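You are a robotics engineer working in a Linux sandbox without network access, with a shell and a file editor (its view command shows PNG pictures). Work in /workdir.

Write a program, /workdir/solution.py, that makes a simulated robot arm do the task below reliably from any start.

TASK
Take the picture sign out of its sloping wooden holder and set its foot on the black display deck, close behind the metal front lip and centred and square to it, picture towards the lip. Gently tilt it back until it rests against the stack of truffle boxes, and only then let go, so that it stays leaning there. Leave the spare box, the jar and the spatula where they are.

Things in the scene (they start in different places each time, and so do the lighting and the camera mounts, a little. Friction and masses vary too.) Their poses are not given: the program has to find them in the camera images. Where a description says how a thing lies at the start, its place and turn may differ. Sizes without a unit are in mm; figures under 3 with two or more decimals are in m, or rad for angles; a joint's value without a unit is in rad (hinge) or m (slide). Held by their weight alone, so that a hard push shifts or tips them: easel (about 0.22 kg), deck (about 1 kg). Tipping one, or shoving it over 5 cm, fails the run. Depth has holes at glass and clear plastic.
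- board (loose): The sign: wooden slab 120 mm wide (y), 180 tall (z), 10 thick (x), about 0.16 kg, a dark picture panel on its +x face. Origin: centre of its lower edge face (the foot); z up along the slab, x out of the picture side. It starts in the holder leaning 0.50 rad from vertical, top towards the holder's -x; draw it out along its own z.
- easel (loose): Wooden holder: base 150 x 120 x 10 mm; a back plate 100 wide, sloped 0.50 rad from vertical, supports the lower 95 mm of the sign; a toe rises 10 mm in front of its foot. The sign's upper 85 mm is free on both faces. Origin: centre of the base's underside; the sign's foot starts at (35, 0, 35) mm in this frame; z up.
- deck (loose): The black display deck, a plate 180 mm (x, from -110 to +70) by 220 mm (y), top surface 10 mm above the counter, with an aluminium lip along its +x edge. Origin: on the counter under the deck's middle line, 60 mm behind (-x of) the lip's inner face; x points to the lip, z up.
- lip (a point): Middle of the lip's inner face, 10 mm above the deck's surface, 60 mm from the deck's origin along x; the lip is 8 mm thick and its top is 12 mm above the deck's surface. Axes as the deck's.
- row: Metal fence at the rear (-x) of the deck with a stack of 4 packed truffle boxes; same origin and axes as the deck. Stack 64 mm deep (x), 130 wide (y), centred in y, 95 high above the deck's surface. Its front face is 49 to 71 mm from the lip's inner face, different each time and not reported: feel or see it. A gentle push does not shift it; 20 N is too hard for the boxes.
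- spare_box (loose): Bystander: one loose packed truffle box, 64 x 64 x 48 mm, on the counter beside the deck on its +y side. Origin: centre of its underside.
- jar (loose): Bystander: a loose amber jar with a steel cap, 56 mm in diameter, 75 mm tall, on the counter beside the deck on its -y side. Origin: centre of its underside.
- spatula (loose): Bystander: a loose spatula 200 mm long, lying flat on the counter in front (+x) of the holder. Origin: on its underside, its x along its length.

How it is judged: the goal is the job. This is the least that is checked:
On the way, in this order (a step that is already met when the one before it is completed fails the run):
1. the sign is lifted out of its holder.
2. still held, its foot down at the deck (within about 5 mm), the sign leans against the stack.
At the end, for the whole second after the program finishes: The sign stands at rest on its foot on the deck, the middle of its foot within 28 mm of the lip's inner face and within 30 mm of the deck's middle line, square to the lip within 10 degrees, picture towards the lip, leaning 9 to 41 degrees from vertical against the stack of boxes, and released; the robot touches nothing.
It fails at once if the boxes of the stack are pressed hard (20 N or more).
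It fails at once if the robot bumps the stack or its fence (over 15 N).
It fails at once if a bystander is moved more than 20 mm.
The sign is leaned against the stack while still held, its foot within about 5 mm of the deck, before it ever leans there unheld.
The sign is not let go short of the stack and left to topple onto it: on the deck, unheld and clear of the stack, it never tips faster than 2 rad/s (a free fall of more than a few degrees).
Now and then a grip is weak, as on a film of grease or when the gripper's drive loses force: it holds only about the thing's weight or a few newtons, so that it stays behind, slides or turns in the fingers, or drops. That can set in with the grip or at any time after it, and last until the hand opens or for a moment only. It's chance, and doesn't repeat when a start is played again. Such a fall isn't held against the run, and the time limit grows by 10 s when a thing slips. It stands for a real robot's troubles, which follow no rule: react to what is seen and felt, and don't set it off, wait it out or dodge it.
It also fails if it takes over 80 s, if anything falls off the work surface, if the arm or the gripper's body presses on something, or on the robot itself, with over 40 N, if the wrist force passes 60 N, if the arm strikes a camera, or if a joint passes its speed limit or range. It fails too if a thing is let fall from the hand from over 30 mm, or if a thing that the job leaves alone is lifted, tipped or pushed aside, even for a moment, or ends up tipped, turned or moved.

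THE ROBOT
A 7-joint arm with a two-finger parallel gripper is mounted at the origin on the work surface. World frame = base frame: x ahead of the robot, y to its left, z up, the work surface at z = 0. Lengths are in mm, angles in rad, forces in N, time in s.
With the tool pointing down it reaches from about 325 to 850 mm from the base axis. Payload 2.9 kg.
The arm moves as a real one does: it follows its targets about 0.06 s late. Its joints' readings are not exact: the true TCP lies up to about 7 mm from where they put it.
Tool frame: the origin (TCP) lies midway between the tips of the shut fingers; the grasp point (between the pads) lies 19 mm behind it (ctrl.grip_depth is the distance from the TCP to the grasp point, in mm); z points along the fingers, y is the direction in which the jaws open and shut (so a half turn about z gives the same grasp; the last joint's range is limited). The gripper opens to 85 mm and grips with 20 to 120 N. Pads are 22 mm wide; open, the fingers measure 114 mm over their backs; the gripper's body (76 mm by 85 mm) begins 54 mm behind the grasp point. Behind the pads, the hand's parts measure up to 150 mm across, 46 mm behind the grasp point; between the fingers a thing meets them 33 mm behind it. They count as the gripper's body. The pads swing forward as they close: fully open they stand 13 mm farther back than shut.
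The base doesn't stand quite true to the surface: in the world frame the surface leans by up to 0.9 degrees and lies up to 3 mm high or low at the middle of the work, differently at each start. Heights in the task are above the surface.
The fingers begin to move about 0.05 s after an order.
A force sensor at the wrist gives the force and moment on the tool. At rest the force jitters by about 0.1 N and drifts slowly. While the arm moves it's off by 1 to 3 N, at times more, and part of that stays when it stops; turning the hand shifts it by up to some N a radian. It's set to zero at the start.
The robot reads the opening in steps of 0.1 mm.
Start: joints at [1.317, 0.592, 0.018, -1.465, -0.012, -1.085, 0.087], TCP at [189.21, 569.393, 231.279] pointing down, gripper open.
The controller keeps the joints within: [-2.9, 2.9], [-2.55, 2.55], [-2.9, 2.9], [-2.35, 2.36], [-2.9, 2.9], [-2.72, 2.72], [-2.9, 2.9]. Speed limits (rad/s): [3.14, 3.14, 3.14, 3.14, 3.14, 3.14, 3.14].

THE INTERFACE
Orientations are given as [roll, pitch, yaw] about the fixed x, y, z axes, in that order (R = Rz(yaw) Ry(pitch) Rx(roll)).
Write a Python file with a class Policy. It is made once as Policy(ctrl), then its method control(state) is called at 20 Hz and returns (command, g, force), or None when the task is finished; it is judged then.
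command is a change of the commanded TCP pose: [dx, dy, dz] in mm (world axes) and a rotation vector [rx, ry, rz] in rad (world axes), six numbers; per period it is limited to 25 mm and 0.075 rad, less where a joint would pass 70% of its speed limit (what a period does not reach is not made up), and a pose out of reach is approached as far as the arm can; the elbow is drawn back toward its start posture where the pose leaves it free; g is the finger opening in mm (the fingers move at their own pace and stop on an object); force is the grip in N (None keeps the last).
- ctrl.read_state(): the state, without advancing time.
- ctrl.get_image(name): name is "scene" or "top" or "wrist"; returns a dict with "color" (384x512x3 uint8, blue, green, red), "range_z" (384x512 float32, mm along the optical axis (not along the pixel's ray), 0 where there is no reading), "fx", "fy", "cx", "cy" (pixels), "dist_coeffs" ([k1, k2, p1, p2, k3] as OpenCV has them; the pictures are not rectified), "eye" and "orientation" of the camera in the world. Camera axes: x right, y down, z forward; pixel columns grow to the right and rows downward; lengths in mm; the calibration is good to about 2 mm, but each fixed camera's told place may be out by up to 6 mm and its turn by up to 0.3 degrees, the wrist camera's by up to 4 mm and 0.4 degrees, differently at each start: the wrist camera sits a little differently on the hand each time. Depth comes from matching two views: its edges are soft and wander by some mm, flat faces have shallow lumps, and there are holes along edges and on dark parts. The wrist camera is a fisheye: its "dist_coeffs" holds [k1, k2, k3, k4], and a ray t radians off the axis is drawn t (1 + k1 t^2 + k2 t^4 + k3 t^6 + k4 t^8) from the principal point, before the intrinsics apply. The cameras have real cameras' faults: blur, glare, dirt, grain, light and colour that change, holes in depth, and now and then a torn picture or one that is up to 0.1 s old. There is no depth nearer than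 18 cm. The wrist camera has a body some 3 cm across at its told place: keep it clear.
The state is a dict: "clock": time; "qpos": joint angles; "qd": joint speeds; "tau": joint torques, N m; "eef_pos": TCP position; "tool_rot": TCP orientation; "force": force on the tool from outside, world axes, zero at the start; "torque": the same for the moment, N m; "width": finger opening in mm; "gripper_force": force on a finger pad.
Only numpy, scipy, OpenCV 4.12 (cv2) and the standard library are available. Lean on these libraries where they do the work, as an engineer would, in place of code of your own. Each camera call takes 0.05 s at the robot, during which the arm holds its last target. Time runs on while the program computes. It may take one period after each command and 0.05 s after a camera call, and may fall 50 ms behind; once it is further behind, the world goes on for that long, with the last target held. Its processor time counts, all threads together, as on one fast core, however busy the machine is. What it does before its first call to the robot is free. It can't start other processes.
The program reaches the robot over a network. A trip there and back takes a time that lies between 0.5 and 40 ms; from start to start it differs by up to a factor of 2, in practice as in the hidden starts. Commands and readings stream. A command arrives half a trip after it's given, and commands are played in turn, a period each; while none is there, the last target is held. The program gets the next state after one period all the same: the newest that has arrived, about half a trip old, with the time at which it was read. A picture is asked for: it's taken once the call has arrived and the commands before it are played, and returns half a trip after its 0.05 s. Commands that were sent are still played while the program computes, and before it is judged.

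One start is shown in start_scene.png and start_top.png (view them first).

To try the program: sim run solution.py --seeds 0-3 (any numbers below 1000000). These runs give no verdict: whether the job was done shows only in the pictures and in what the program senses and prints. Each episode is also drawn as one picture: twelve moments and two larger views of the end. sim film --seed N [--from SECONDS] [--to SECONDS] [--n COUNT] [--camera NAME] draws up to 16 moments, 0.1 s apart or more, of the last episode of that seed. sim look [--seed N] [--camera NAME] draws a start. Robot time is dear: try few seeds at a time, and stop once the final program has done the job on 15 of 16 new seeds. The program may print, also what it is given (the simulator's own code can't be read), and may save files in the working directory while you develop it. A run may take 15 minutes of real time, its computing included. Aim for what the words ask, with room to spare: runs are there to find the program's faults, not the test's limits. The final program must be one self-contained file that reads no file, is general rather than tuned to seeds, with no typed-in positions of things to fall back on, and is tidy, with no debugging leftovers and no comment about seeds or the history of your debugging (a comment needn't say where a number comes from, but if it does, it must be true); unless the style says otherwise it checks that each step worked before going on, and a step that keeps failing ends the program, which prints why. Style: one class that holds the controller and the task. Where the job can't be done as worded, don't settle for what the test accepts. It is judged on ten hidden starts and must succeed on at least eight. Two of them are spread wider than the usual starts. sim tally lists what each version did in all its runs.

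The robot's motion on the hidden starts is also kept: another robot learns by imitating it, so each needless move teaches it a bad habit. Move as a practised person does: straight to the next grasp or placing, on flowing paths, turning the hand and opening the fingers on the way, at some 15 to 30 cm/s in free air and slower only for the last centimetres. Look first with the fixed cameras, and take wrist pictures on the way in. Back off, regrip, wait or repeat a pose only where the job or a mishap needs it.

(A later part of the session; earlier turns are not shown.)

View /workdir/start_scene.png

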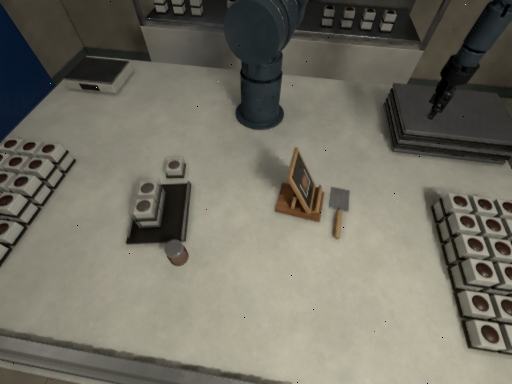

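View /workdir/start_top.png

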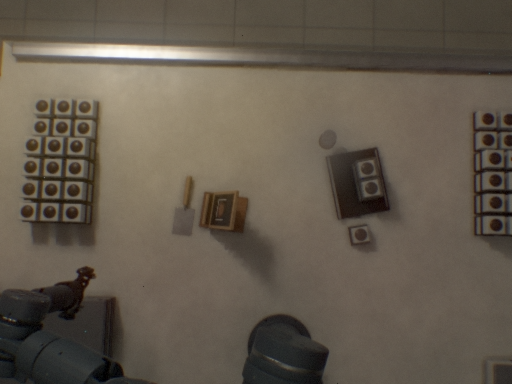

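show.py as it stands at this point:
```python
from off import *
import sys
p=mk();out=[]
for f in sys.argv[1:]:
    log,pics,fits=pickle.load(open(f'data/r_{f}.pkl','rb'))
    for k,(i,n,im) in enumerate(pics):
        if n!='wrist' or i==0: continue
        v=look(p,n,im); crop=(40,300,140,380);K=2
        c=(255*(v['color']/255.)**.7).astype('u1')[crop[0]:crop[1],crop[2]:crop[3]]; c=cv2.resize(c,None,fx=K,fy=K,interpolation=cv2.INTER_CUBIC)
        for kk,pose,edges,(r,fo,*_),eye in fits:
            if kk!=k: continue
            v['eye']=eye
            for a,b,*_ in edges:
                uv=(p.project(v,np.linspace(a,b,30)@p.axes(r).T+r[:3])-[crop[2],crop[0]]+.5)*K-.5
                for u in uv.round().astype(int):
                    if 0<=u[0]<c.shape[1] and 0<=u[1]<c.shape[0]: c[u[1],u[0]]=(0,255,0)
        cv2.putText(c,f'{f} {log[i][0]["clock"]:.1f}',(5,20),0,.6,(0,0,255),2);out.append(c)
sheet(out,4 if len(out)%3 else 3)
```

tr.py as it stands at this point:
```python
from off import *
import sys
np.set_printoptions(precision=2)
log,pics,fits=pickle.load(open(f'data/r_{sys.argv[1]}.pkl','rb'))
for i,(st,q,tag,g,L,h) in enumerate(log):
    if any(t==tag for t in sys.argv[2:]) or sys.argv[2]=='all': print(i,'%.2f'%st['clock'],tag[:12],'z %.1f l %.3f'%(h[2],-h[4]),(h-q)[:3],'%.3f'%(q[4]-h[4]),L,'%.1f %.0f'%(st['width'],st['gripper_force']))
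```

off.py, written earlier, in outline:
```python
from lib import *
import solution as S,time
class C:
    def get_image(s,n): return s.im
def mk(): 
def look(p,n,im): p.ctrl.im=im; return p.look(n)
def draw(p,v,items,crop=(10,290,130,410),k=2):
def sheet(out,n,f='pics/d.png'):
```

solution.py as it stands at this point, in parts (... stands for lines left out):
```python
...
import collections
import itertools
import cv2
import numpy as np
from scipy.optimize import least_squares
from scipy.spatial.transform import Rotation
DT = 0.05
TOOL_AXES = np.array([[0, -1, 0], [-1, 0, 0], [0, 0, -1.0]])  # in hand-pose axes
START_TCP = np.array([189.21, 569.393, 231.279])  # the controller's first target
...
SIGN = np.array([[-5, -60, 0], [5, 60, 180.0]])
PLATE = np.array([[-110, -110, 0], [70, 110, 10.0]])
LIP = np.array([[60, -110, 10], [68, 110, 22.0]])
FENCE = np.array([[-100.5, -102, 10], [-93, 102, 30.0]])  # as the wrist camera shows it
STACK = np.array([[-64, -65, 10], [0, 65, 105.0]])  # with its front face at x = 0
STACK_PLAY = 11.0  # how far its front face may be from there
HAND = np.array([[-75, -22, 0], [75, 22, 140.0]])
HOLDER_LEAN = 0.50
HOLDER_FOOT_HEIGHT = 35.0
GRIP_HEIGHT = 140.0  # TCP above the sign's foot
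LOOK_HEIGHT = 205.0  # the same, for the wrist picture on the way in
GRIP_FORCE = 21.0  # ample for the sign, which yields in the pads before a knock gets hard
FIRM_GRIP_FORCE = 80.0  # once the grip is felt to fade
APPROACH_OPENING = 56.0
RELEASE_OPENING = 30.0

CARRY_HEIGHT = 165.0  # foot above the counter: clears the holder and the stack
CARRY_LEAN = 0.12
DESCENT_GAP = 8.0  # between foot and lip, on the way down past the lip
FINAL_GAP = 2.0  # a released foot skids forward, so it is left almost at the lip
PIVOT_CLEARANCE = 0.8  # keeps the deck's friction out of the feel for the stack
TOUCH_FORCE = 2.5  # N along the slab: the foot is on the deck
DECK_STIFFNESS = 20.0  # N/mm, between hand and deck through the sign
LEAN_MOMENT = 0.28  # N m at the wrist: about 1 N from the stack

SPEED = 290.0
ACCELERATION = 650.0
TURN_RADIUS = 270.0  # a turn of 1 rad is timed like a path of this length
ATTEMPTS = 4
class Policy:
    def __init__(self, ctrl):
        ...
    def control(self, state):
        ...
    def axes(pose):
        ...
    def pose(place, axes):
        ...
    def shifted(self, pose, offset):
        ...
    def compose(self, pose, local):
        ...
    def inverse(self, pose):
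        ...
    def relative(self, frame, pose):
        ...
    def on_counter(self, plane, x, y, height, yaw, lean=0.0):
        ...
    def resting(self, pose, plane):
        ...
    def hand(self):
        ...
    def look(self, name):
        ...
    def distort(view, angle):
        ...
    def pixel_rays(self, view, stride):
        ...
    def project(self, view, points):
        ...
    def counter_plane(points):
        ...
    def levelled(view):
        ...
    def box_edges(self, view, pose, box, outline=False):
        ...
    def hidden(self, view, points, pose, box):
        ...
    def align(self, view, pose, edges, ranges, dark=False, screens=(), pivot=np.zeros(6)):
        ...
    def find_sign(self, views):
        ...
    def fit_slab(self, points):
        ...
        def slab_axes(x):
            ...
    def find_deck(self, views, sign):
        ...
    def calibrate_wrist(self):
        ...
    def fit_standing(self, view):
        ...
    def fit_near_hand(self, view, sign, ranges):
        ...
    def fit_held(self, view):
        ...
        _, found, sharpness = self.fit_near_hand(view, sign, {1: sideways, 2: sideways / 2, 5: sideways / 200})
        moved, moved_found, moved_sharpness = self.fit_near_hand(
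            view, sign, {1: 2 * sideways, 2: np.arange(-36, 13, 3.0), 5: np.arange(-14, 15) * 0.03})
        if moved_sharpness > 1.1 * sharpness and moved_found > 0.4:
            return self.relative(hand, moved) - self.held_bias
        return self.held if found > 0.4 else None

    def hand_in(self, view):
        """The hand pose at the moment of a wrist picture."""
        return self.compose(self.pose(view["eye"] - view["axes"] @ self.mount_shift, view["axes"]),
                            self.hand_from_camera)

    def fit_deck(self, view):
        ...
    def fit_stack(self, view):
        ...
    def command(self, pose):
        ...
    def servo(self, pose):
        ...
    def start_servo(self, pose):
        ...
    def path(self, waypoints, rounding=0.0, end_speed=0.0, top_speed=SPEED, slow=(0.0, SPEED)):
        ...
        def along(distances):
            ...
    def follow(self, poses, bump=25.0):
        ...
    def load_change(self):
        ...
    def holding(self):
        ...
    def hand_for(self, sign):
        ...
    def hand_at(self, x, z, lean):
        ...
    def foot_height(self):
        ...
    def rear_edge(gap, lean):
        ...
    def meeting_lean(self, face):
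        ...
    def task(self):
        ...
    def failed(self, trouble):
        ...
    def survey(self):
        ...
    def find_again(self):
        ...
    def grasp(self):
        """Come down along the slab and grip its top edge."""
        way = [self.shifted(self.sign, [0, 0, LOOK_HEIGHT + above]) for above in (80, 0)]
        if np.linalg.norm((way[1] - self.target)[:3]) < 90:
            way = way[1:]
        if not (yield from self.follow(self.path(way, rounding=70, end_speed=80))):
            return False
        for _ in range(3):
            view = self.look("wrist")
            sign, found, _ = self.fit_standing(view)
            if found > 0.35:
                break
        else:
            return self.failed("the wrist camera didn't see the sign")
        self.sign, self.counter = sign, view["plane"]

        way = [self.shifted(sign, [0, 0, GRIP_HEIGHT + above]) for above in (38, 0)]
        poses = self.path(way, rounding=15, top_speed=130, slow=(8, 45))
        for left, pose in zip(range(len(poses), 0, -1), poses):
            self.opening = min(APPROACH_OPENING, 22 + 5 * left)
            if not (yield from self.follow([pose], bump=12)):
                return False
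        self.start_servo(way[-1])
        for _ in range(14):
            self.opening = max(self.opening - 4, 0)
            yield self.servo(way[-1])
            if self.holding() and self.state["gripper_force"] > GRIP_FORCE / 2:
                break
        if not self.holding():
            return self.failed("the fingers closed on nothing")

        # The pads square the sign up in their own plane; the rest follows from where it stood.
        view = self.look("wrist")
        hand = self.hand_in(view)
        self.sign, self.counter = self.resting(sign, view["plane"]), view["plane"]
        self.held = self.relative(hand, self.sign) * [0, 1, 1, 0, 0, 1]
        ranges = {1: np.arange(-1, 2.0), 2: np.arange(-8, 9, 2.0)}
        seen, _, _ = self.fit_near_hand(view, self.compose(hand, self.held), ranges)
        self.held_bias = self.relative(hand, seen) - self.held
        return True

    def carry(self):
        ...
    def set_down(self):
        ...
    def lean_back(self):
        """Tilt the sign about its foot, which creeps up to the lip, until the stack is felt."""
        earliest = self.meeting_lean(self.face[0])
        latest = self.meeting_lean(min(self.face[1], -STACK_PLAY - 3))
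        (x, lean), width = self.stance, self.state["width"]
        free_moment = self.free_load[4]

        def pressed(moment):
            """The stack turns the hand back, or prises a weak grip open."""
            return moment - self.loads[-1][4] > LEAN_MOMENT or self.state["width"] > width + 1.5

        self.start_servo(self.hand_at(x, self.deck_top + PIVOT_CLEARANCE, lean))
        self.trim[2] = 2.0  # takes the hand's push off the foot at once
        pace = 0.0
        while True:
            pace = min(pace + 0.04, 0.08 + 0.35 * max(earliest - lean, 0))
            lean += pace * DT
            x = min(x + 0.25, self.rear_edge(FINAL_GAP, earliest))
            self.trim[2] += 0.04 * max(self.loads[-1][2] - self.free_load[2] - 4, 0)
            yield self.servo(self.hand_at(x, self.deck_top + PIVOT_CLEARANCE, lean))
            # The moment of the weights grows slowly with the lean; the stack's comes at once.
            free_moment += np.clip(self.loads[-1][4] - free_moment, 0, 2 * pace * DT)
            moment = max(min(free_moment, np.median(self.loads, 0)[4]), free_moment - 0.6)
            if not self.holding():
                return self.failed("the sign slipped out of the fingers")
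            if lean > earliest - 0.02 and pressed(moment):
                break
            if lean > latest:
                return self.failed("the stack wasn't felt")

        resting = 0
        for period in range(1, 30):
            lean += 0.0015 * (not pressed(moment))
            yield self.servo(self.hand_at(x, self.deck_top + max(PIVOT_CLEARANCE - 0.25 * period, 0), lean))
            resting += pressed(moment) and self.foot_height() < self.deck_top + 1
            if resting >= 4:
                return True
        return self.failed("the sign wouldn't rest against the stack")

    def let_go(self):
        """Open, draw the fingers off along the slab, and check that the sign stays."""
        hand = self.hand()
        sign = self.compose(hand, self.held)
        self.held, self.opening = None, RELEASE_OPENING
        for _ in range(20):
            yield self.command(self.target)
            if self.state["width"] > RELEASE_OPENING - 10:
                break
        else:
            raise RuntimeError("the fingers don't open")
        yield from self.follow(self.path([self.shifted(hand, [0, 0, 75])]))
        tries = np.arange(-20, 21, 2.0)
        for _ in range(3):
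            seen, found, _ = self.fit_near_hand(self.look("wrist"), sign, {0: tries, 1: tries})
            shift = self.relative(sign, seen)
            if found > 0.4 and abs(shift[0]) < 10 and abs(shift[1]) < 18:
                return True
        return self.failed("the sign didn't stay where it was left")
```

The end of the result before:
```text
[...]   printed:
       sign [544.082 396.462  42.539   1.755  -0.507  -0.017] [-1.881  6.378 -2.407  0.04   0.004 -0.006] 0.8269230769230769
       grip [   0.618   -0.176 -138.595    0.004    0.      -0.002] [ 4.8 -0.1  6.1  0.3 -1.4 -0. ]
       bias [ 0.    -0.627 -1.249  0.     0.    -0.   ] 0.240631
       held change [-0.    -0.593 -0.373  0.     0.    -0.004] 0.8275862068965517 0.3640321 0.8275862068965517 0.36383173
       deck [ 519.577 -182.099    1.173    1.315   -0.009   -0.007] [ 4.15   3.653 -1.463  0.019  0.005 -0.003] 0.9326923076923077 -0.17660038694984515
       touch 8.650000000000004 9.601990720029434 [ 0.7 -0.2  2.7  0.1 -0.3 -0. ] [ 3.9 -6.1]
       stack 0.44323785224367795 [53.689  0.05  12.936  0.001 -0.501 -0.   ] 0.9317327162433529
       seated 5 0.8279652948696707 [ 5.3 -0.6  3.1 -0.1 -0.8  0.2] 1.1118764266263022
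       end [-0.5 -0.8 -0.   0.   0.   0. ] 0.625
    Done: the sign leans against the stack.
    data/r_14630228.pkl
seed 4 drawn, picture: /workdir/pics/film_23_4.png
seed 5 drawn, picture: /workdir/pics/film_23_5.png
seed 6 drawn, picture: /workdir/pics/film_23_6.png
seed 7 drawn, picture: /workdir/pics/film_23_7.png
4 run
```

```bash
cd /workdir; python3 show.py 14631923 14629573 14632351 14630228;  python3 tr.py 14631923  set_down lean_back let_go | awk 'NR<40 || NR>62';  python3 tr.py 14632351 lean_back let_go | awk 'NR%3==0 || NR>45';  python3 tr.py 14629573 all | sed -n '48,85p'
```

View /workdir/pics/d.png

```text
170 8.81 set_down z 150.5 l 0.175 [0.1  0.78 2.35] 0.000 [ 2.99  0.43 -1.91  0.02  0.15 -0.04] 9.8 21
171 8.86 set_down z 149.2 l 0.175 [0.25 0.52 1.43] 0.000 [ 2.99  0.38 -2.06  0.    0.13 -0.03] 9.8 21
172 8.91 set_down z 148.2 l 0.175 [0.2  0.1  0.71] -0.000 [ 3.75  0.23 -2.11  0.    0.15 -0.03] 9.8 21
173 8.96 set_down z 147.8 l 0.175 [ 0.19 -0.31  0.66] -0.000 [ 3.17  0.11 -1.88  0.01  0.15 -0.04] 9.8 21
174 9.01 set_down z 147.7 l 0.175 [ 0.46 -0.55  0.99] 0.000 [ 2.94  0.35 -1.89  0.01  0.12 -0.04] 9.8 21
175 9.06 set_down z 147.5 l 0.175 [ 0.63 -0.84  1.13] 0.000 [ 3.31  0.52 -1.57  0.    0.13 -0.03] 9.8 21
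176 9.11 set_down z 147.2 l 0.175 [ 0.76 -1.15  1.18] 0.000 [ 3.15  0.17 -1.44  0.01  0.13 -0.04] 9.8 21
177 9.16 set_down z 146.9 l 0.175 [ 0.88 -1.4   1.2 ] 0.000 [ 3.42  0.52 -1.47  0.01  0.12 -0.04] 9.8 21
178 9.21 set_down z 146.4 l 0.175 [ 0.93 -1.64  1.1 ] 0.000 [ 3.67  0.52 -1.16  0.01  0.13 -0.04] 9.8 21
179 9.26 set_down z 145.9 l 0.175 [ 0.96 -1.93  0.95] 0.000 [ 3.27  0.24 -1.54  0.01  0.13 -0.03] 9.8 21
180 9.31 set_down z 145.5 l 0.175 [ 1.02 -2.2   0.84] 0.000 [ 3.19  0.5  -1.66  0.02  0.13 -0.03] 9.8 21
181 9.36 set_down z 145.1 l 0.175 [ 1.09 -2.44  0.76] -0.000 [ 3.32  0.1  -1.48  0.02  0.13 -0.03] 9.8 21
182 9.41 lean_back z 144.7 l 0.175 [ 1.79 -3.92 -3.7 ] -0.002 [ 4.    1.91  4.53  0.3  -0.07 -0.03] 9.8 21
183 9.46 lean_back z 144.7 l 0.175 [ 2.23 -3.99 -3.85] -0.006 [ 3.09  0.5   4.02  0.    0.05 -0.05] 9.8 21
184 9.51 lean_back z 144.7 l 0.176 [ 2.06 -2.55 -3.83] -0.013 [ 2.77 -0.44  1.92 -0.17  0.17 -0.04] 9.8 21
185 9.56 lean_back z 144.6 l 0.178 [ 1.62  0.15 -4.06] -0.020 [ 4.04 -1.27  6.12 -0.43  0.07 -0.05] 9.8 22
186 9.61 lean_back z 144.5 l 0.182 [ 0.37  1.6  -4.42] -0.026 [ 4.15 -3.3   8.51 -0.87 -0.2  -0.04] 9.8 22
187 9.66 lean_back z 144.4 l 0.190 [-0.94  2.28 -4.67] -0.027 [ 4.98 -1.84  5.96 -0.61 -0.27 -0.02] 9.8 22
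188 9.71 lean_back z 144.2 l 0.200 [-1.84  1.19 -4.85] -0.026 [ 5.12 -0.17  3.04 -0.2  -0.53  0.  ] 9.8 21
189 9.76 lean_back z 144.2 l 0.208 [-3.07  0.1  -4.74] -0.026 [ 2.81  0.27 -0.67 -0.15  0.09 -0.01] 9.8 21
190 9.81 lean_back z 144.4 l 0.216 [-3.85 -0.01 -4.25] -0.026 [ 2.18 -0.12 -1.98  0.04  0.25 -0.03] 9.8 21
191 9.86 lean_back z 145.0 l 0.226 [-3.02  1.07 -3.01] -0.023 [ 2.56  0.77 -1.42  0.02  0.22 -0.04] 9.8 21
192 9.91 lean_back z 145.9 l 0.237 [-1.15  2.3  -1.41] -0.018 [ 3.08  0.96 -1.68  0.    0.17 -0.03] 9.8 21
193 9.96 lean_back z 146.3 l 0.245 [ 0.2   2.48 -0.21] -0.015 [ 2.63  0.18 -1.67 -0.03  0.17 -0.03] 9.8 21
194 10.01 lean_back z 146.2 l 0.252 [0.41 1.55 0.29] -0.015 [ 2.82  0.25 -1.52 -0.01  0.23 -0.04] 9.8 21
195 10.06 lean_back z 145.7 l 0.258 [-0.08  0.49  0.25] -0.015 [ 2.36  0.84 -2.29  0.    0.28 -0.04] 9.8 21
196 10.11 lean_back z 145.2 l 0.265 [-0.38  0.17  0.08] -0.015 [ 2.39  0.61 -2.64  0.02  0.29 -0.04] 9.8 21
197 10.16 lean_back z 144.8 l 0.272 [-0.15  0.61  0.1 ] -0.014 [ 2.8   0.64 -2.14  0.02  0.27 -0.04] 9.8 21
198 10.21 lean_back z 144.6 l 0.279 [0.33 1.2  0.33] -0.013 [ 3.94  0.14 -2.11  0.02  0.25 -0.04] 9.8 21
199 10.26 lean_back z 144.4 l 0.286 [0.63 1.38 0.59] -0.012 [ 3.23  0.41 -2.25  0.01  0.26 -0.04] 9.8 21
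200 10.31 lean_back z 144.1 l 0.292 [0.64 1.09 0.75] -0.012 [ 2.71  0.13 -2.23  0.01  0.28 -0.04] 9.8 21
201 10.36 lean_back z 143.8 l 0.298 [0.51 0.67 0.77] -0.012 [ 2.67  0.23 -3.05  0.01  0.31 -0.04] 9.8 21
202 10.41 lean_back z 143.4 l 0.304 [0.45 0.5  0.74] -0.012 [ 2.44  1.06 -2.7   0.01  0.32 -0.04] 9.8 21
203 10.46 lean_back z 143.0 l 0.310 [0.46 0.66 0.71] -0.012 [ 2.59  0.61 -2.11  0.01  0.31 -0.03] 9.8 21
204 10.51 lean_back z 142.7 l 0.315 [0.49 0.92 0.69] -0.011 [ 2.49  0.84 -2.5   0.02  0.31 -0.03] 9.8 21
205 10.56 lean_back z 142.4 l 0.321 [0.49 1.05 0.66] -0.011 [ 2.61 -0.2  -2.72  0.01  0.31 -0.03] 9.8 21
206 10.61 lean_back z 142.1 l 0.327 [0.46 0.95 0.63] -0.011 [ 2.91  0.55 -2.22  0.01  0.32 -0.04] 9.8 21
207 10.66 lean_back z 141.8 l 0.332 [0.44 0.75 0.61] -0.011 [ 2.56  0.4  -2.22 -0.01  0.34 -0.04] 9.8 21
208 10.71 lean_back z 141.5 l 0.337 [0.45 0.67 0.62] -0.011 [ 2.56  0.19 -2.37  0.    0.35 -0.04] 9.8 21
232 11.91 lean_back z 135.8 l 0.444 [0.42 0.91 0.5 ] -0.008 [ 2.15  0.68 -1.83  0.01  0.49 -0.04] 9.8 21
233 11.96 lean_back z 135.6 l 0.448 [0.43 0.88 0.49] -0.008 [ 2.54  0.32 -1.66  0.01  0.5  -0.03] 9.8 21
234 12.01 lean_back z 135.4 l 0.452 [0.43 0.9  0.5 ] -0.008 [ 2.12  0.06 -1.97  0.    0.5  -0.03] 9.8 21
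235 12.06 lean_back z 135.2 l 0.456 [0.5  1.02 0.55] -0.008 [ 2.96  0.64 -2.36 -0.    0.28 -0.08] 9.8 21
236 12.11 lean_back z 135.1 l 0.461 [0.51 0.98 0.78] -0.003 [ 4.    0.24 -2.1   0.04  0.05 -0.11] 9.8 21
237 12.16 lean_back z 135.0 l 0.465 [0.48 0.7  1.02] 0.002 [ 7.1   1.3  -1.86  0.19 -0.6  -0.13] 9.8 21
238 12.21 lean_back z 134.9 l 0.466 [0.63 0.43 1.31] 0.004 [ 6.66  0.91 -1.54  0.14 -0.61 -0.11] 9.8 21
239 12.26 lean_back z 135.0 l 0.466 [0.35 1.18 1.81] 0.003 [ 4.7   0.54 -2.77 -0.01  0.19 -0.08] 9.8 21
240 12.31 lean_back z 134.9 l 0.466 [0.32 1.09 1.91] 0.003 [ 5.02  1.02 -2.23  0.17 -0.22 -0.15] 9.8 21
241 12.36 lean_back z 134.9 l 0.466 [0.5  1.18 2.06] 0.004 [ 6.04  0.55 -2.1   0.12 -0.36 -0.17] 9.8 21
242 12.41 lean_back z 135.1 l 0.466 [0.55 0.85 2.45] 0.004 [ 7.55  1.27 -3.1   0.18 -0.75 -0.18] 9.8 21
243 12.46 lean_back z 135.1 l 0.466 [ 0.91 -0.46  2.72] 0.004 [ 8.13  0.8  -1.73  0.23 -0.93 -0.12] 9.8 21
244 12.51 lean_back z 135.1 l 0.465 [ 0.77 -1.76  2.82] 0.003 [ 7.38  0.3  -1.05  0.13 -0.8  -0.1 ] 9.8 21
245 12.56 lean_back z 135.0 l 0.464 [ 0.63 -2.28  2.97] 0.001 [ 7.48 -0.11 -1.7  -0.08 -0.8  -0.11] 9.8 21
246 12.61 lean_back z 135.0 l 0.463 [ 0.38 -2.29  3.07] 0.000 [ 7.23 -0.98 -1.96 -0.29 -0.62 -0.15] 9.8 21
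247 12.66 lean_back z 134.5 l 0.463 [-0.41 -1.76  2.44] 0.000 [ 6.66  0.34 -1.39 -0.05 -0.47 -0.12] 9.8 21
248 12.71 lean_back z 133.6 l 0.463 [-0.23 -1.29  1.26] 0.000 [ 5.7   1.63  5.72  0.21 -0.49 -0.08] 9.8 22
249 12.76 lean_back z 133.4 l 0.463 [ 1.18 -1.7   0.91] 0.000 [ 6.14  2.88  7.88  0.69 -0.77  0.01] 9.8 23
250 12.81 let_go z 133.3 l 0.463 [ 1.92 -1.67  0.8 ] 0.000 [ 6.56  2.69 10.81  0.82 -0.95  0.02] 9.8 24
251 12.86 let_go z 133.3 l 0.463 [ 1.98 -1.64  0.81] 0.000 [ 6.21  2.91  8.32  0.76 -0.86  0.02] 9.8 24
252 12.91 let_go z 132.9 l 0.463 [ 1.73 -1.83  0.39] -0.000 [ 3.    0.85 -0.68  0.06  0.29 -0.02] 15.7 0
184 9.51 lean_back z 149.9 l 0.273 [-1.84 -0.45 -3.57] -0.015 [-3.77 -3.16  4.06 -0.07  0.43  0.11] 9.8 24
187 9.66 lean_back z 149.7 l 0.291 [-2.13  4.75 -3.15] -0.023 [-2.21 -2.53 -1.85 -0.01  0.4   0.12] 9.7 23
190 9.81 lean_back z 148.6 l 0.316 [ 0.12  0.18 -3.73] -0.022 [-3.35 -2.62 -0.08 -0.07  0.57  0.12] 9.8 23
193 9.96 lean_back z 148.5 l 0.340 [-0.48  2.42 -2.71] -0.019 [-2.93 -1.36 -1.04 -0.05  0.54  0.11] 9.8 23
196 10.11 lean_back z 147.4 l 0.361 [-0.83  1.03 -3.1 ] -0.018 [-2.94 -1.86 -0.57 -0.02  0.64  0.1 ] 9.8 23
199 10.26 lean_back z 148.6 l 0.384 [0.12 1.87 0.29] -0.013 [-3.03 -2.67 -0.54 -0.04  0.62  0.12] 9.8 23
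202 10.41 lean_back z 147.4 l 0.402 [0.55 0.58 0.88] -0.012 [-3.63 -1.22 -0.92 -0.02  0.69  0.11] 9.8 23
205 10.56 lean_back z 146.3 l 0.420 [0.52 0.95 1.18] -0.011 [-2.96 -2.2  -0.43 -0.02  0.68  0.11] 9.8 23
208 10.71 lean_back z 145.4 l 0.436 [0.9  0.63 1.94] -0.010 [-3.91 -2.52 -0.26 -0.01  0.71  0.11] 9.8 23
211 10.86 lean_back z 144.9 l 0.452 [1.38 1.49 3.22] -0.009 [-3.38 -2.16  0.03  0.01  0.88  0.12] 9.8 23
214 11.01 lean_back z 144.5 l 0.467 [2.16 1.25 4.79] -0.007 [-2.81 -1.82 -0.48 -0.01  0.79  0.11] 9.8 23
217 11.16 lean_back z 141.8 l 0.480 [1.47 1.32 3.01] -0.008 [-2.64 -2.91 -0.09 -0.03  0.77  0.11] 9.8 23
220 11.31 lean_back z 139.3 l 0.493 [0.03 0.87 0.16] -0.009 [-3.22 -2.42 -0.49  0.01  0.77  0.1 ] 9.8 23
223 11.46 lean_back z 139.5 l 0.506 [1.23 0.96 1.19] -0.008 [-2.42 -1.85  0.3  -0.03  0.78  0.1 ] 9.8 23
226 11.61 lean_back z 138.2 l 0.518 [1.39 0.5  0.19] -0.009 [-2.61 -2.24 -0.14 -0.02  0.82  0.11] 9.8 23
227 11.66 lean_back z 137.9 l 0.521 [1.73 0.37 0.  ] -0.009 [-3.54 -2.66 -0.13 -0.01  0.83  0.11] 9.8 23
228 11.71 lean_back z 137.7 l 0.525 [2.27 0.3  0.05] -0.009 [-2.7  -2.85  0.19 -0.01  0.82  0.11] 9.8 23
229 11.76 lean_back z 137.7 l 0.529 [2.9  0.21 0.19] -0.009 [-2.22 -2.5  -0.25 -0.02  0.81  0.11] 9.8 23
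230 11.81 lean_back z 137.5 l 0.533 [3.53 0.03 0.29] -0.010 [-2.71 -2.24  0.52 -0.02  0.82  0.11] 9.8 23
231 11.86 lean_back z 137.3 l 0.537 [ 3.94 -0.18  0.29] -0.010 [-3.17 -3.12  0.17 -0.12  0.87  0.11] 9.8 23
232 11.91 lean_back z 137.1 l 0.542 [2.65 0.1  0.38] -0.010 [-3.17 -2.54  0.24 -0.04  0.84  0.1 ] 9.8 23
233 11.96 lean_back z 136.9 l 0.546 [0.88 0.62 0.37] -0.009 [-3.8  -1.89 -0.25  0.02  0.83  0.1 ] 9.8 23
234 12.01 lean_back z 136.6 l 0.550 [0.3  0.86 0.3 ] -0.008 [-3.09 -1.41  0.14  0.02  0.83  0.1 ] 9.8 23
235 12.06 lean_back z 136.3 l 0.554 [0.74 0.74 0.27] -0.009 [-3.12 -1.47  0.14 -0.02  0.86  0.1 ] 9.8 23
236 12.11 lean_back z 136.1 l 0.558 [1.21 0.56 0.35] -0.009 [-3.22 -2.04 -0.06 -0.04  0.87  0.1 ] 9.8 23
237 12.16 lean_back z 136.0 l 0.562 [1.07 0.56 0.47] -0.009 [-3.05 -2.18 -0.28 -0.05  0.87  0.11] 9.8 23
238 12.21 lean_back z 135.8 l 0.566 [0.58 0.79 0.58] -0.008 [-2.22 -2.05  0.31 -0.06  0.68  0.08] 9.7 23
239 12.26 lean_back z 135.6 l 0.571 [0.35 0.85 0.77] -0.003 [-1.24 -2.27  1.05 -0.07  0.47  0.1 ] 9.7 23
240 12.31 lean_back z 135.5 l 0.575 [0.27 0.79 1.04] 0.002 [ 3.47 -1.58  2.89  0.12 -0.18  0.15] 9.7 24
241 12.36 lean_back z 135.4 l 0.577 [0.3  0.91 1.26] 0.005 [ 4.3  -2.07  9.65  0.15 -0.32  0.16] 9.7 25
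242 12.41 lean_back z 135.2 l 0.576 [0.14 1.47 1.24] 0.005 [ 2.38 -3.04  9.17 -0.27  0.37  0.1 ] 9.8 25
243 12.46 lean_back z 135.1 l 0.577 [0.06 1.55 1.22] 0.007 [ 6.43 -2.04 12.03 -0.03 -0.5   0.12] 9.7 25
244 12.51 lean_back z 135.1 l 0.577 [-0.03  1.64  1.26] 0.007 [ 8.29 -2.44 11.16 -0.07 -0.86  0.12] 9.7 25
245 12.56 let_go z 135.0 l 0.576 [-0.05  1.6   1.23] 0.007 [ 9.93 -2.92 11.39 -0.13 -1.27  0.14] 9.7 25
246 12.61 let_go z 135.0 l 0.576 [-0.08  1.58  1.22] 0.007 [10.35 -4.03 10.57 -0.29 -1.43  0.17] 9.7 25
247 12.66 let_go z 133.8 l 0.574 [-1.5   0.47  0.02] 0.004 [-1.64 -0.83  2.15  0.06  0.59  0.11] 15.6 0
47 2.56 grasp/follow z 221.0 l 0.513 [ 0.09 -8.75 12.18] 0.002 [-3.46 -3.25  0.16 -0.1   0.62 -0.05] 56.0 0
48 2.61 grasp/follow z 219.4 l 0.515 [  0.68 -10.84  15.45] 0.003 [-2.47 -3.4   3.33 -0.19  0.59 -0.06] 56.0 0
49 2.66 grasp/follow z 215.7 l 0.517 [  1.76 -10.46  16.69] 0.005 [-1.14 -4.19  2.71 -0.24  0.51 -0.06] 56.0 0
50 2.71 grasp/follow z 209.5 l 0.517 [ 0.95 -8.81 15.5 ] 0.005 [-1.31 -3.24  1.18 -0.14  0.54 -0.04] 56.0 0
51 2.76 grasp/follow z 203.1 l 0.516 [-0.28 -7.35 14.31] 0.004 [-2.3  -3.43  1.1  -0.13  0.52 -0.04] 56.0 0
52 2.81 grasp/follow z 196.5 l 0.514 [-1.4  -6.43 13.03] 0.002 [-1.32 -3.35  1.48 -0.13  0.51 -0.05] 56.0 0
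53 2.86 grasp/follow z 190.0 l 0.513 [-2.12 -6.02 11.91] 0.001 [-2.53 -2.07  0.98 -0.13  0.55 -0.05] 56.0 0
54 2.91 grasp/follow z 184.0 l 0.512 [-2.37 -5.81 11.37] 0.000 [-2.57 -3.51  1.44 -0.15  0.54 -0.06] 56.0 0
55 2.96 grasp/follow z 178.2 l 0.512 [-2.32 -5.47 10.6 ] -0.000 [-1.98 -4.26  1.58 -0.15  0.52 -0.06] 56.0 0
56 3.01 grasp/follow z 172.6 l 0.512 [-1.96 -4.68  8.69] -0.000 [-2.84 -3.91  1.64 -0.16  0.54 -0.05] 56.0 0
57 3.06 grasp/follow z 167.1 l 0.511 [-1.53 -3.58  6.02] -0.001 [-2.5  -3.57  1.21 -0.18  0.54 -0.06] 56.0 0
58 3.11 grasp/follow z 162.4 l 0.510 [-1.21 -2.04  2.27] -0.002 [-2.35 -3.02  1.24 -0.13  0.54 -0.04] 52.3 0
59 3.16 grasp/follow z 159.0 l 0.510 [-1.12 -1.14 -0.16] -0.002 [-2.99 -3.81  1.76 -0.16  0.54 -0.06] 47.5 0
60 3.21 grasp/follow z 157.3 l 0.510 [-1.2  -0.92 -0.88] -0.003 [-2.48 -3.33  1.25 -0.16  0.56 -0.06] 42.5 0
61 3.26 grasp/follow z 157.4 l 0.511 [-0.94 -1.03  0.1 ] -0.001 [-2.23 -2.36  2.11 -0.13  0.56 -0.04] 37.5 0
62 3.31 grasp z 157.5 l 0.512 [-0.21 -0.71  0.39] 0.000 [-1.9  -3.07  2.43 -0.17  0.52 -0.05] 32.4 0
63 3.36 grasp z 156.8 l 0.513 [ 0.06  0.19 -0.6 ] 0.001 [-2.07 -2.99  1.11 -0.15  0.56 -0.05] 27.5 0
64 3.41 grasp z 156.5 l 0.514 [-0.07  1.35 -1.19] 0.003 [-2.72 -2.45  1.27 -0.16  0.56 -0.04] 23.3 0
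65 3.46 grasp z 156.3 l 0.513 [-0.69  1.9  -1.66] 0.002 [-2.4  -2.28  1.27 -0.15  0.54 -0.04] 19.3 0
66 3.51 grasp z 155.5 l 0.511 [-1.41  0.81 -2.9 ] -0.001 [-2.27 -2.69  0.94 -0.15  0.56 -0.05] 15.3 0
67 3.56 grasp z 155.3 l 0.510 [-0.97 -0.02 -3.47] -0.003 [-0.8  -4.38  2.41 -0.14  0.04 -0.03] 11.3 4
68 3.61 carry/follow z 155.8 l 0.511 [-0.    1.54 -4.77] -0.002 [ 4.3  -1.35  8.35  0.19 -1.13  0.01] 10.1 20
69 3.71 carry/follow z 156.0 l 0.512 [ 0.4   2.57 -6.33] -0.001 [ 1.99 -3.67  3.59 -0.21 -0.61 -0.01] 9.9 20
70 3.76 carry/follow z 156.3 l 0.510 [ 0.69  3.57 -9.98] -0.002 [-1.56 -3.06 -0.94 -0.16  0.4  -0.02] 9.8 20
71 3.81 carry/follow z 157.1 l 0.508 [  1.38   3.76 -14.41] -0.005 [-3.95 -2.48 -1.88 -0.06  0.78 -0.05] 9.8 21
72 3.86 carry/follow z 160.2 l 0.508 [  3.41   5.08 -17.92] -0.005 [-4.18 -5.06 -2.16 -0.29  0.86 -0.05] 9.8 21
73 3.91 carry/follow z 165.9 l 0.510 [  3.82   8.42 -20.3 ] -0.003 [-3.39 -3.82 -2.88 -0.26  0.79 -0.05] 9.8 21
74 3.96 carry/follow z 173.4 l 0.511 [  2.77  12.04 -22.19] -0.001 [-2.16 -2.51 -1.92 -0.03  0.69 -0.05] 9.8 21
75 4.01 carry/follow z 182.6 l 0.512 [  3.    13.48 -23.76] -0.000 [-2.31 -3.64 -2.39 -0.05  0.76 -0.06] 9.8 20
76 4.06 carry/follow z 193.2 l 0.513 [  4.69  13.88 -25.38] 0.001 [-2.2  -4.05  0.31 -0.22  0.82 -0.05] 9.8 20
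77 4.11 carry/follow z 204.4 l 0.513 [  5.44  14.74 -26.73] 0.001 [-2.82 -2.2  -1.18 -0.2   0.8  -0.04] 9.8 20
78 4.16 carry/follow z 216.4 l 0.513 [  4.98  15.35 -27.26] 0.001 [-3.32 -2.37 -1.66 -0.13  0.73 -0.05] 9.8 21
79 4.21 carry/follow z 228.9 l 0.512 [  3.94  16.06 -26.62] 0.002 [-2.17 -4.53  0.26 -0.19  0.76 -0.06] 9.8 21
80 4.26 carry/follow z 241.1 l 0.511 [  2.07  18.17 -24.85] 0.004 [-0.17 -3.79 -0.68 -0.18  0.73 -0.06] 9.8 21
81 4.31 carry/follow z 252.6 l 0.509 [ -0.74  21.07 -21.84] 0.007 [-2.29 -1.19  0.96 -0.07  0.73 -0.07] 9.8 21
82 4.36 carry/follow z 263.5 l 0.506 [ -2.63  24.08 -17.44] 0.011 [-1.27 -3.53  0.13 -0.03  0.72 -0.05] 9.8 21
83 4.41 carry/follow z 273.5 l 0.503 [ -3.14  27.21 -12.05] 0.017 [-0.58 -3.23  0.55 -0.12  0.66 -0.06] 9.8 21
84 4.46 carry/follow z 281.2 l 0.497 [-3.55 29.81 -6.87] 0.022 [ 0.72 -2.42  0.2  -0.12  0.63 -0.06] 9.8 21
```

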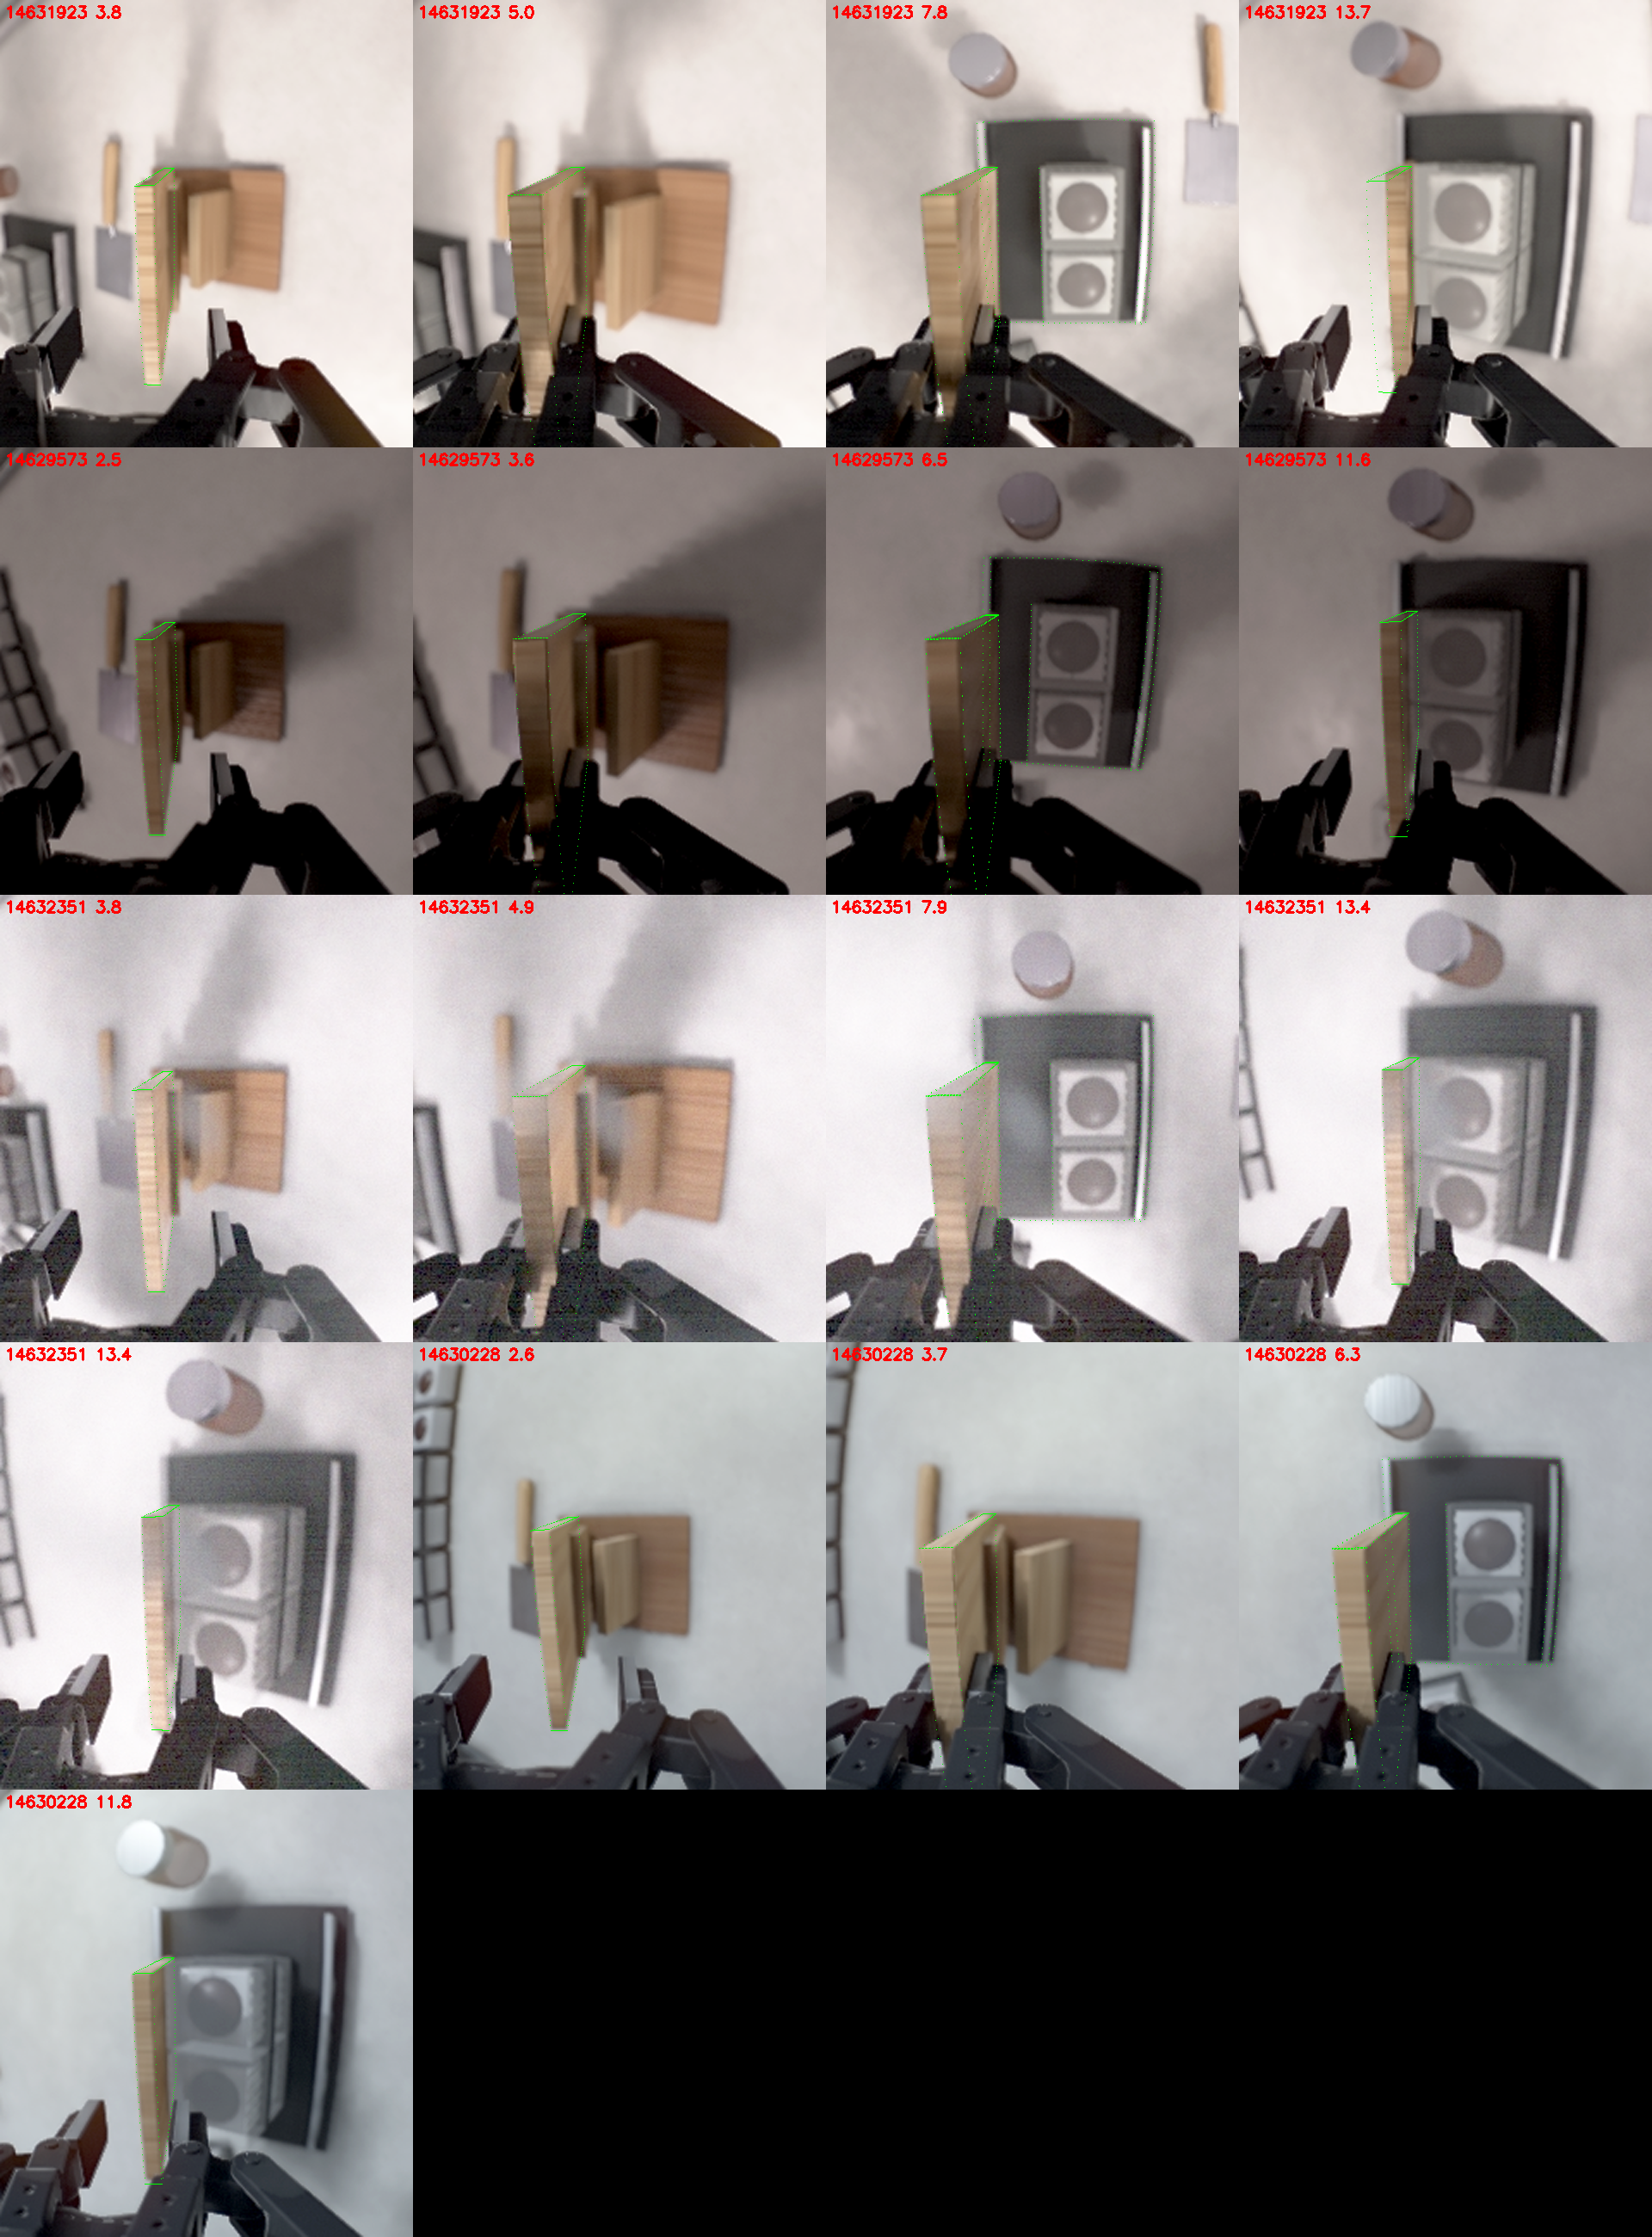

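```bash
cd /workdir; python3 - <<'E'
s=open('work.py').read()
def rep(a,b):
    global s
    assert s.count(a)==1,(a,s.count(a)); s=s.replace(a,b)
def cut(a,b,new):
    global s
    i=s.index(a);j=s.index(b,i) if b else len(s); s=s[:i]+new+s[j:]
rep("FINAL_GAP = 2.0","FINAL_GAP = 3.0")
rep("PIVOT_CLEARANCE = 0.8","PIVOT_CLEARANCE = 0.6")
rep("0.08 + 0.35 *","0.075 + 0.4 *")
rep("Tilt the sign about its foot, which creeps up to the lip, until the stack is felt.","Tilt the sign about its foot, which creeps up to the lip, until it rests on the stack.")
cut("        resting = 0\n","    def let_go",'''        # Keep a light pressure until the foot is down too. Between the lip and the stack the
        # sign is a lever, so the push on the stack is kept well under its limit.
        lean -= pace * DT
        resting, free_force = 0, np.median(self.loads, 0)[0]
        for _ in range(30):
            push = max(moment - self.loads[-1][4], 0.2 * (self.loads[-1][0] - free_force))
            lean += 0.002 * np.clip(2 * LEAN_MOMENT - push, -2, 1)
            yield self.servo(self.shifted(self.hand_at(x, self.deck_top + PIVOT_CLEARANCE, lean),
                                          [0, 0, -PIVOT_CLEARANCE]))
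            gap = self.foot_height() - self.deck_top
            resting += pressed(moment) and gap < 1.3
            if resting >= 3 or (push > 5 * LEAN_MOMENT and gap < 2):
                print('   seated', _, gap, (self.loads[-1] - self.free_load).round(1), moment - self.loads[-1][4])#D
                return True
        return self.failed("the sign wouldn't rest against the stack")

''')
cut("        tries = np.arange(-20, 21, 2.0)\n        for _ in range(3):\n            seen, found, _ = self.fit_near_hand(self.look",None,'''        stays = any(self.top_edge_seen(self.look("wrist"), sign) for _ in range(3))
        return stays or self.failed("the sign didn't stay where it was left")
''')
rep("    def hand_in(",'''    def top_edge_seen(self, view, sign):
        """Whether the picture shows wood along the top edge of a sign within some mm of that pose."""
        x, y = np.meshgrid(np.arange(-6, 5, 2.0), np.arange(-45, 16, 3.0), indexing="ij")
        points = np.dstack([x, y, np.full_like(x, SIGN[1, 2])]) @ self.axes(sign).T + sign[:3]
        warmth = cv2.remap(view["tones"], self.project(view, points), None, cv2.INTER_LINEAR)[..., 1]
        print('   warmth', np.percentile(warmth, 30, axis=1).round(2), np.median(view["tones"][40:200, 130:380, 1]))#D
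        return np.percentile(warmth, 30, axis=1).max() > np.median(view["tones"][40:200, 130:380, 1]) + 0.15

    def hand_in(''')
rep("            self.opening = max(self.opening - 4, 0)\n","            self.opening = max(self.opening - (4 if self.opening > 14 else 2), 0)\n")
rep("        for _ in range(14):\n","        for _ in range(20):\n")
open('work.py','w').write(s)
E
cp work.py solution.py
cat > v11.py <<'E'
from off import *
import io,contextlib
rng=np.random.default_rng(0)
for f in sorted(glob.glob('data/r_*.pkl')):
    p=mk();log,pics,fits=pickle.load(open(f,'rb'))
    p.state=log[0][0];p.ctrl.im=[im for i,n,im in pics if n=='wrist'][0];p.calibrate_wrist()
    k,s0,_,(sg,*_),eye=fits[1]; v=look(p,'wrist',pics[k][2]); p.counter=v['plane']; E=[]
    for _ in range(14):
        p.sign=sg+np.r_[rng.uniform(-12,12,2),0,rng.uniform(-.08,.08),0,0]
        r,fo,sh=p.fit_standing(v); top=lambda s:p.shifted(s,[0,0,165]); E.append(p.relative(top(sg),top(r))[[0,1,3]])
    F=np.array([l[0]['force'] for l in log]);i=np.linalg.norm(F,axis=1).argmax()
    print(f,np.abs(E).max(0),round(fo,2),'peak at',log[i][2],F[i].round())
    j=[i for i,l in enumerate(log) if l[2]=='let_go']
    if j:
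        v=look(p,'wrist',pics[-1][2]); sign=p.shifted(log[j[0]][5],[0,0,-138]); print(p.top_edge_seen(v,sign),p.top_edge_seen(v,p.shifted(sign,[-20,0,0])))
E
OMP_NUM_THREADS=1 python3 v11.py
```

```text
data/r_14050815.pkl [0.215 0.4   0.005] 0.78 peak at carry/move [-5.  2.  6.]
   warmth [0.79 0.75 0.44 0.13 0.09 0.09] 0.05505208
   warmth [0.06 0.07 0.08 0.08 0.06 0.07] 0.05505208
True False
data/r_14051316.pkl [0.2   0.684 0.003] 0.67 peak at lean_back [-1. -1. 16.]
   warmth [0.79 0.81 0.81 0.66 0.26 0.12] 0.10003712
   warmth [0.09 0.09 0.07 0.08 0.07 0.06] 0.10003712
True False
data/r_14051391.pkl [0.184 0.741 0.004] 0.5 peak at lean_back [-1. -2.  6.]
   warmth [0.45 0.46 0.45 0.27 0.07 0.04] 0.099209696
   warmth [0.04 0.02 0.02 0.04 0.04 0.02] 0.099209696
True False
data/r_14052957.pkl [0.206 0.988 0.005] 0.53 peak at lean_back [  3. -11.  22.]
   warmth [0.41 0.4  0.37 0.19 0.01 0.  ] 0.05682489
   warmth [0.13 0.12 0.12 0.12 0.12 0.11] 0.05682489
True False
data/r_14392407.pkl [0.168 0.578 0.002] 0.71 peak at  [-3. -1. 24.]
data/r_14394554.pkl [0.181 0.54  0.004] 0.65 peak at lean_back [ 5. -4. 18.]
   warmth [0.79 0.84 0.85 0.88 0.82 0.39] 0.20370229
   warmth [0.21 0.21 0.21 0.2  0.19 0.18] 0.20370229
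True False
data/r_14394592.pkl [0.104 0.369 0.005] 0.86 peak at let_go [-2.  2. 16.]
   warmth [0.69 0.64 0.53 0.56 0.55 0.41] -0.07766443
   warmth [-0.17 -0.17 -0.17 -0.17 -0.17 -0.12] -0.07766443
True False
data/r_14396579.pkl [0.209 0.762 0.004] 0.57 peak at lean_back [-8. -8. 45.]
   warmth [0.18 0.27 0.37 0.36 0.33 0.28] 0.014051696
   warmth [-0.03 -0.02 -0.01 -0.02 -0.   -0.01] 0.014051696
True False
data/r_14629573.pkl [0.202 0.365 0.005] 0.66 peak at lean_back [ 8.  2. 25.]
   warmth [0.85 0.85 0.86 0.84 0.64 0.26] 0.20419832
   warmth [0.21 0.22 0.21 0.21 0.19 0.19] 0.20419832
True False
data/r_14630228.pkl [0.162 0.285 0.005] 0.85 peak at carry/follow [-2. -4. 15.]
   warmth [0.67 0.57 0.54 0.54 0.52 0.2 ] -0.077300444
   warmth [-0.17 -0.17 -0.17 -0.17 -0.17 -0.14] -0.077300444
True False
data/r_14631923.pkl [0.174 0.575 0.002] 0.73 peak at let_go [-2.  2. 13.]
   warmth [0.81 0.76 0.78 0.78 0.66 0.27] 0.13589525
   warmth [0.15 0.14 0.15 0.14 0.14 0.13] 0.13589525
True False
data/r_14632351.pkl [0.133 0.46  0.003] 0.57 peak at let_go [ 3.  2. 15.]
   warmth [0.23 0.36 0.38 0.38 0.36 0.28] 0.014285864
   warmth [-0.01 -0.02 -0.02 -0.01 -0.02 -0.01] 0.014285864
True False
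```

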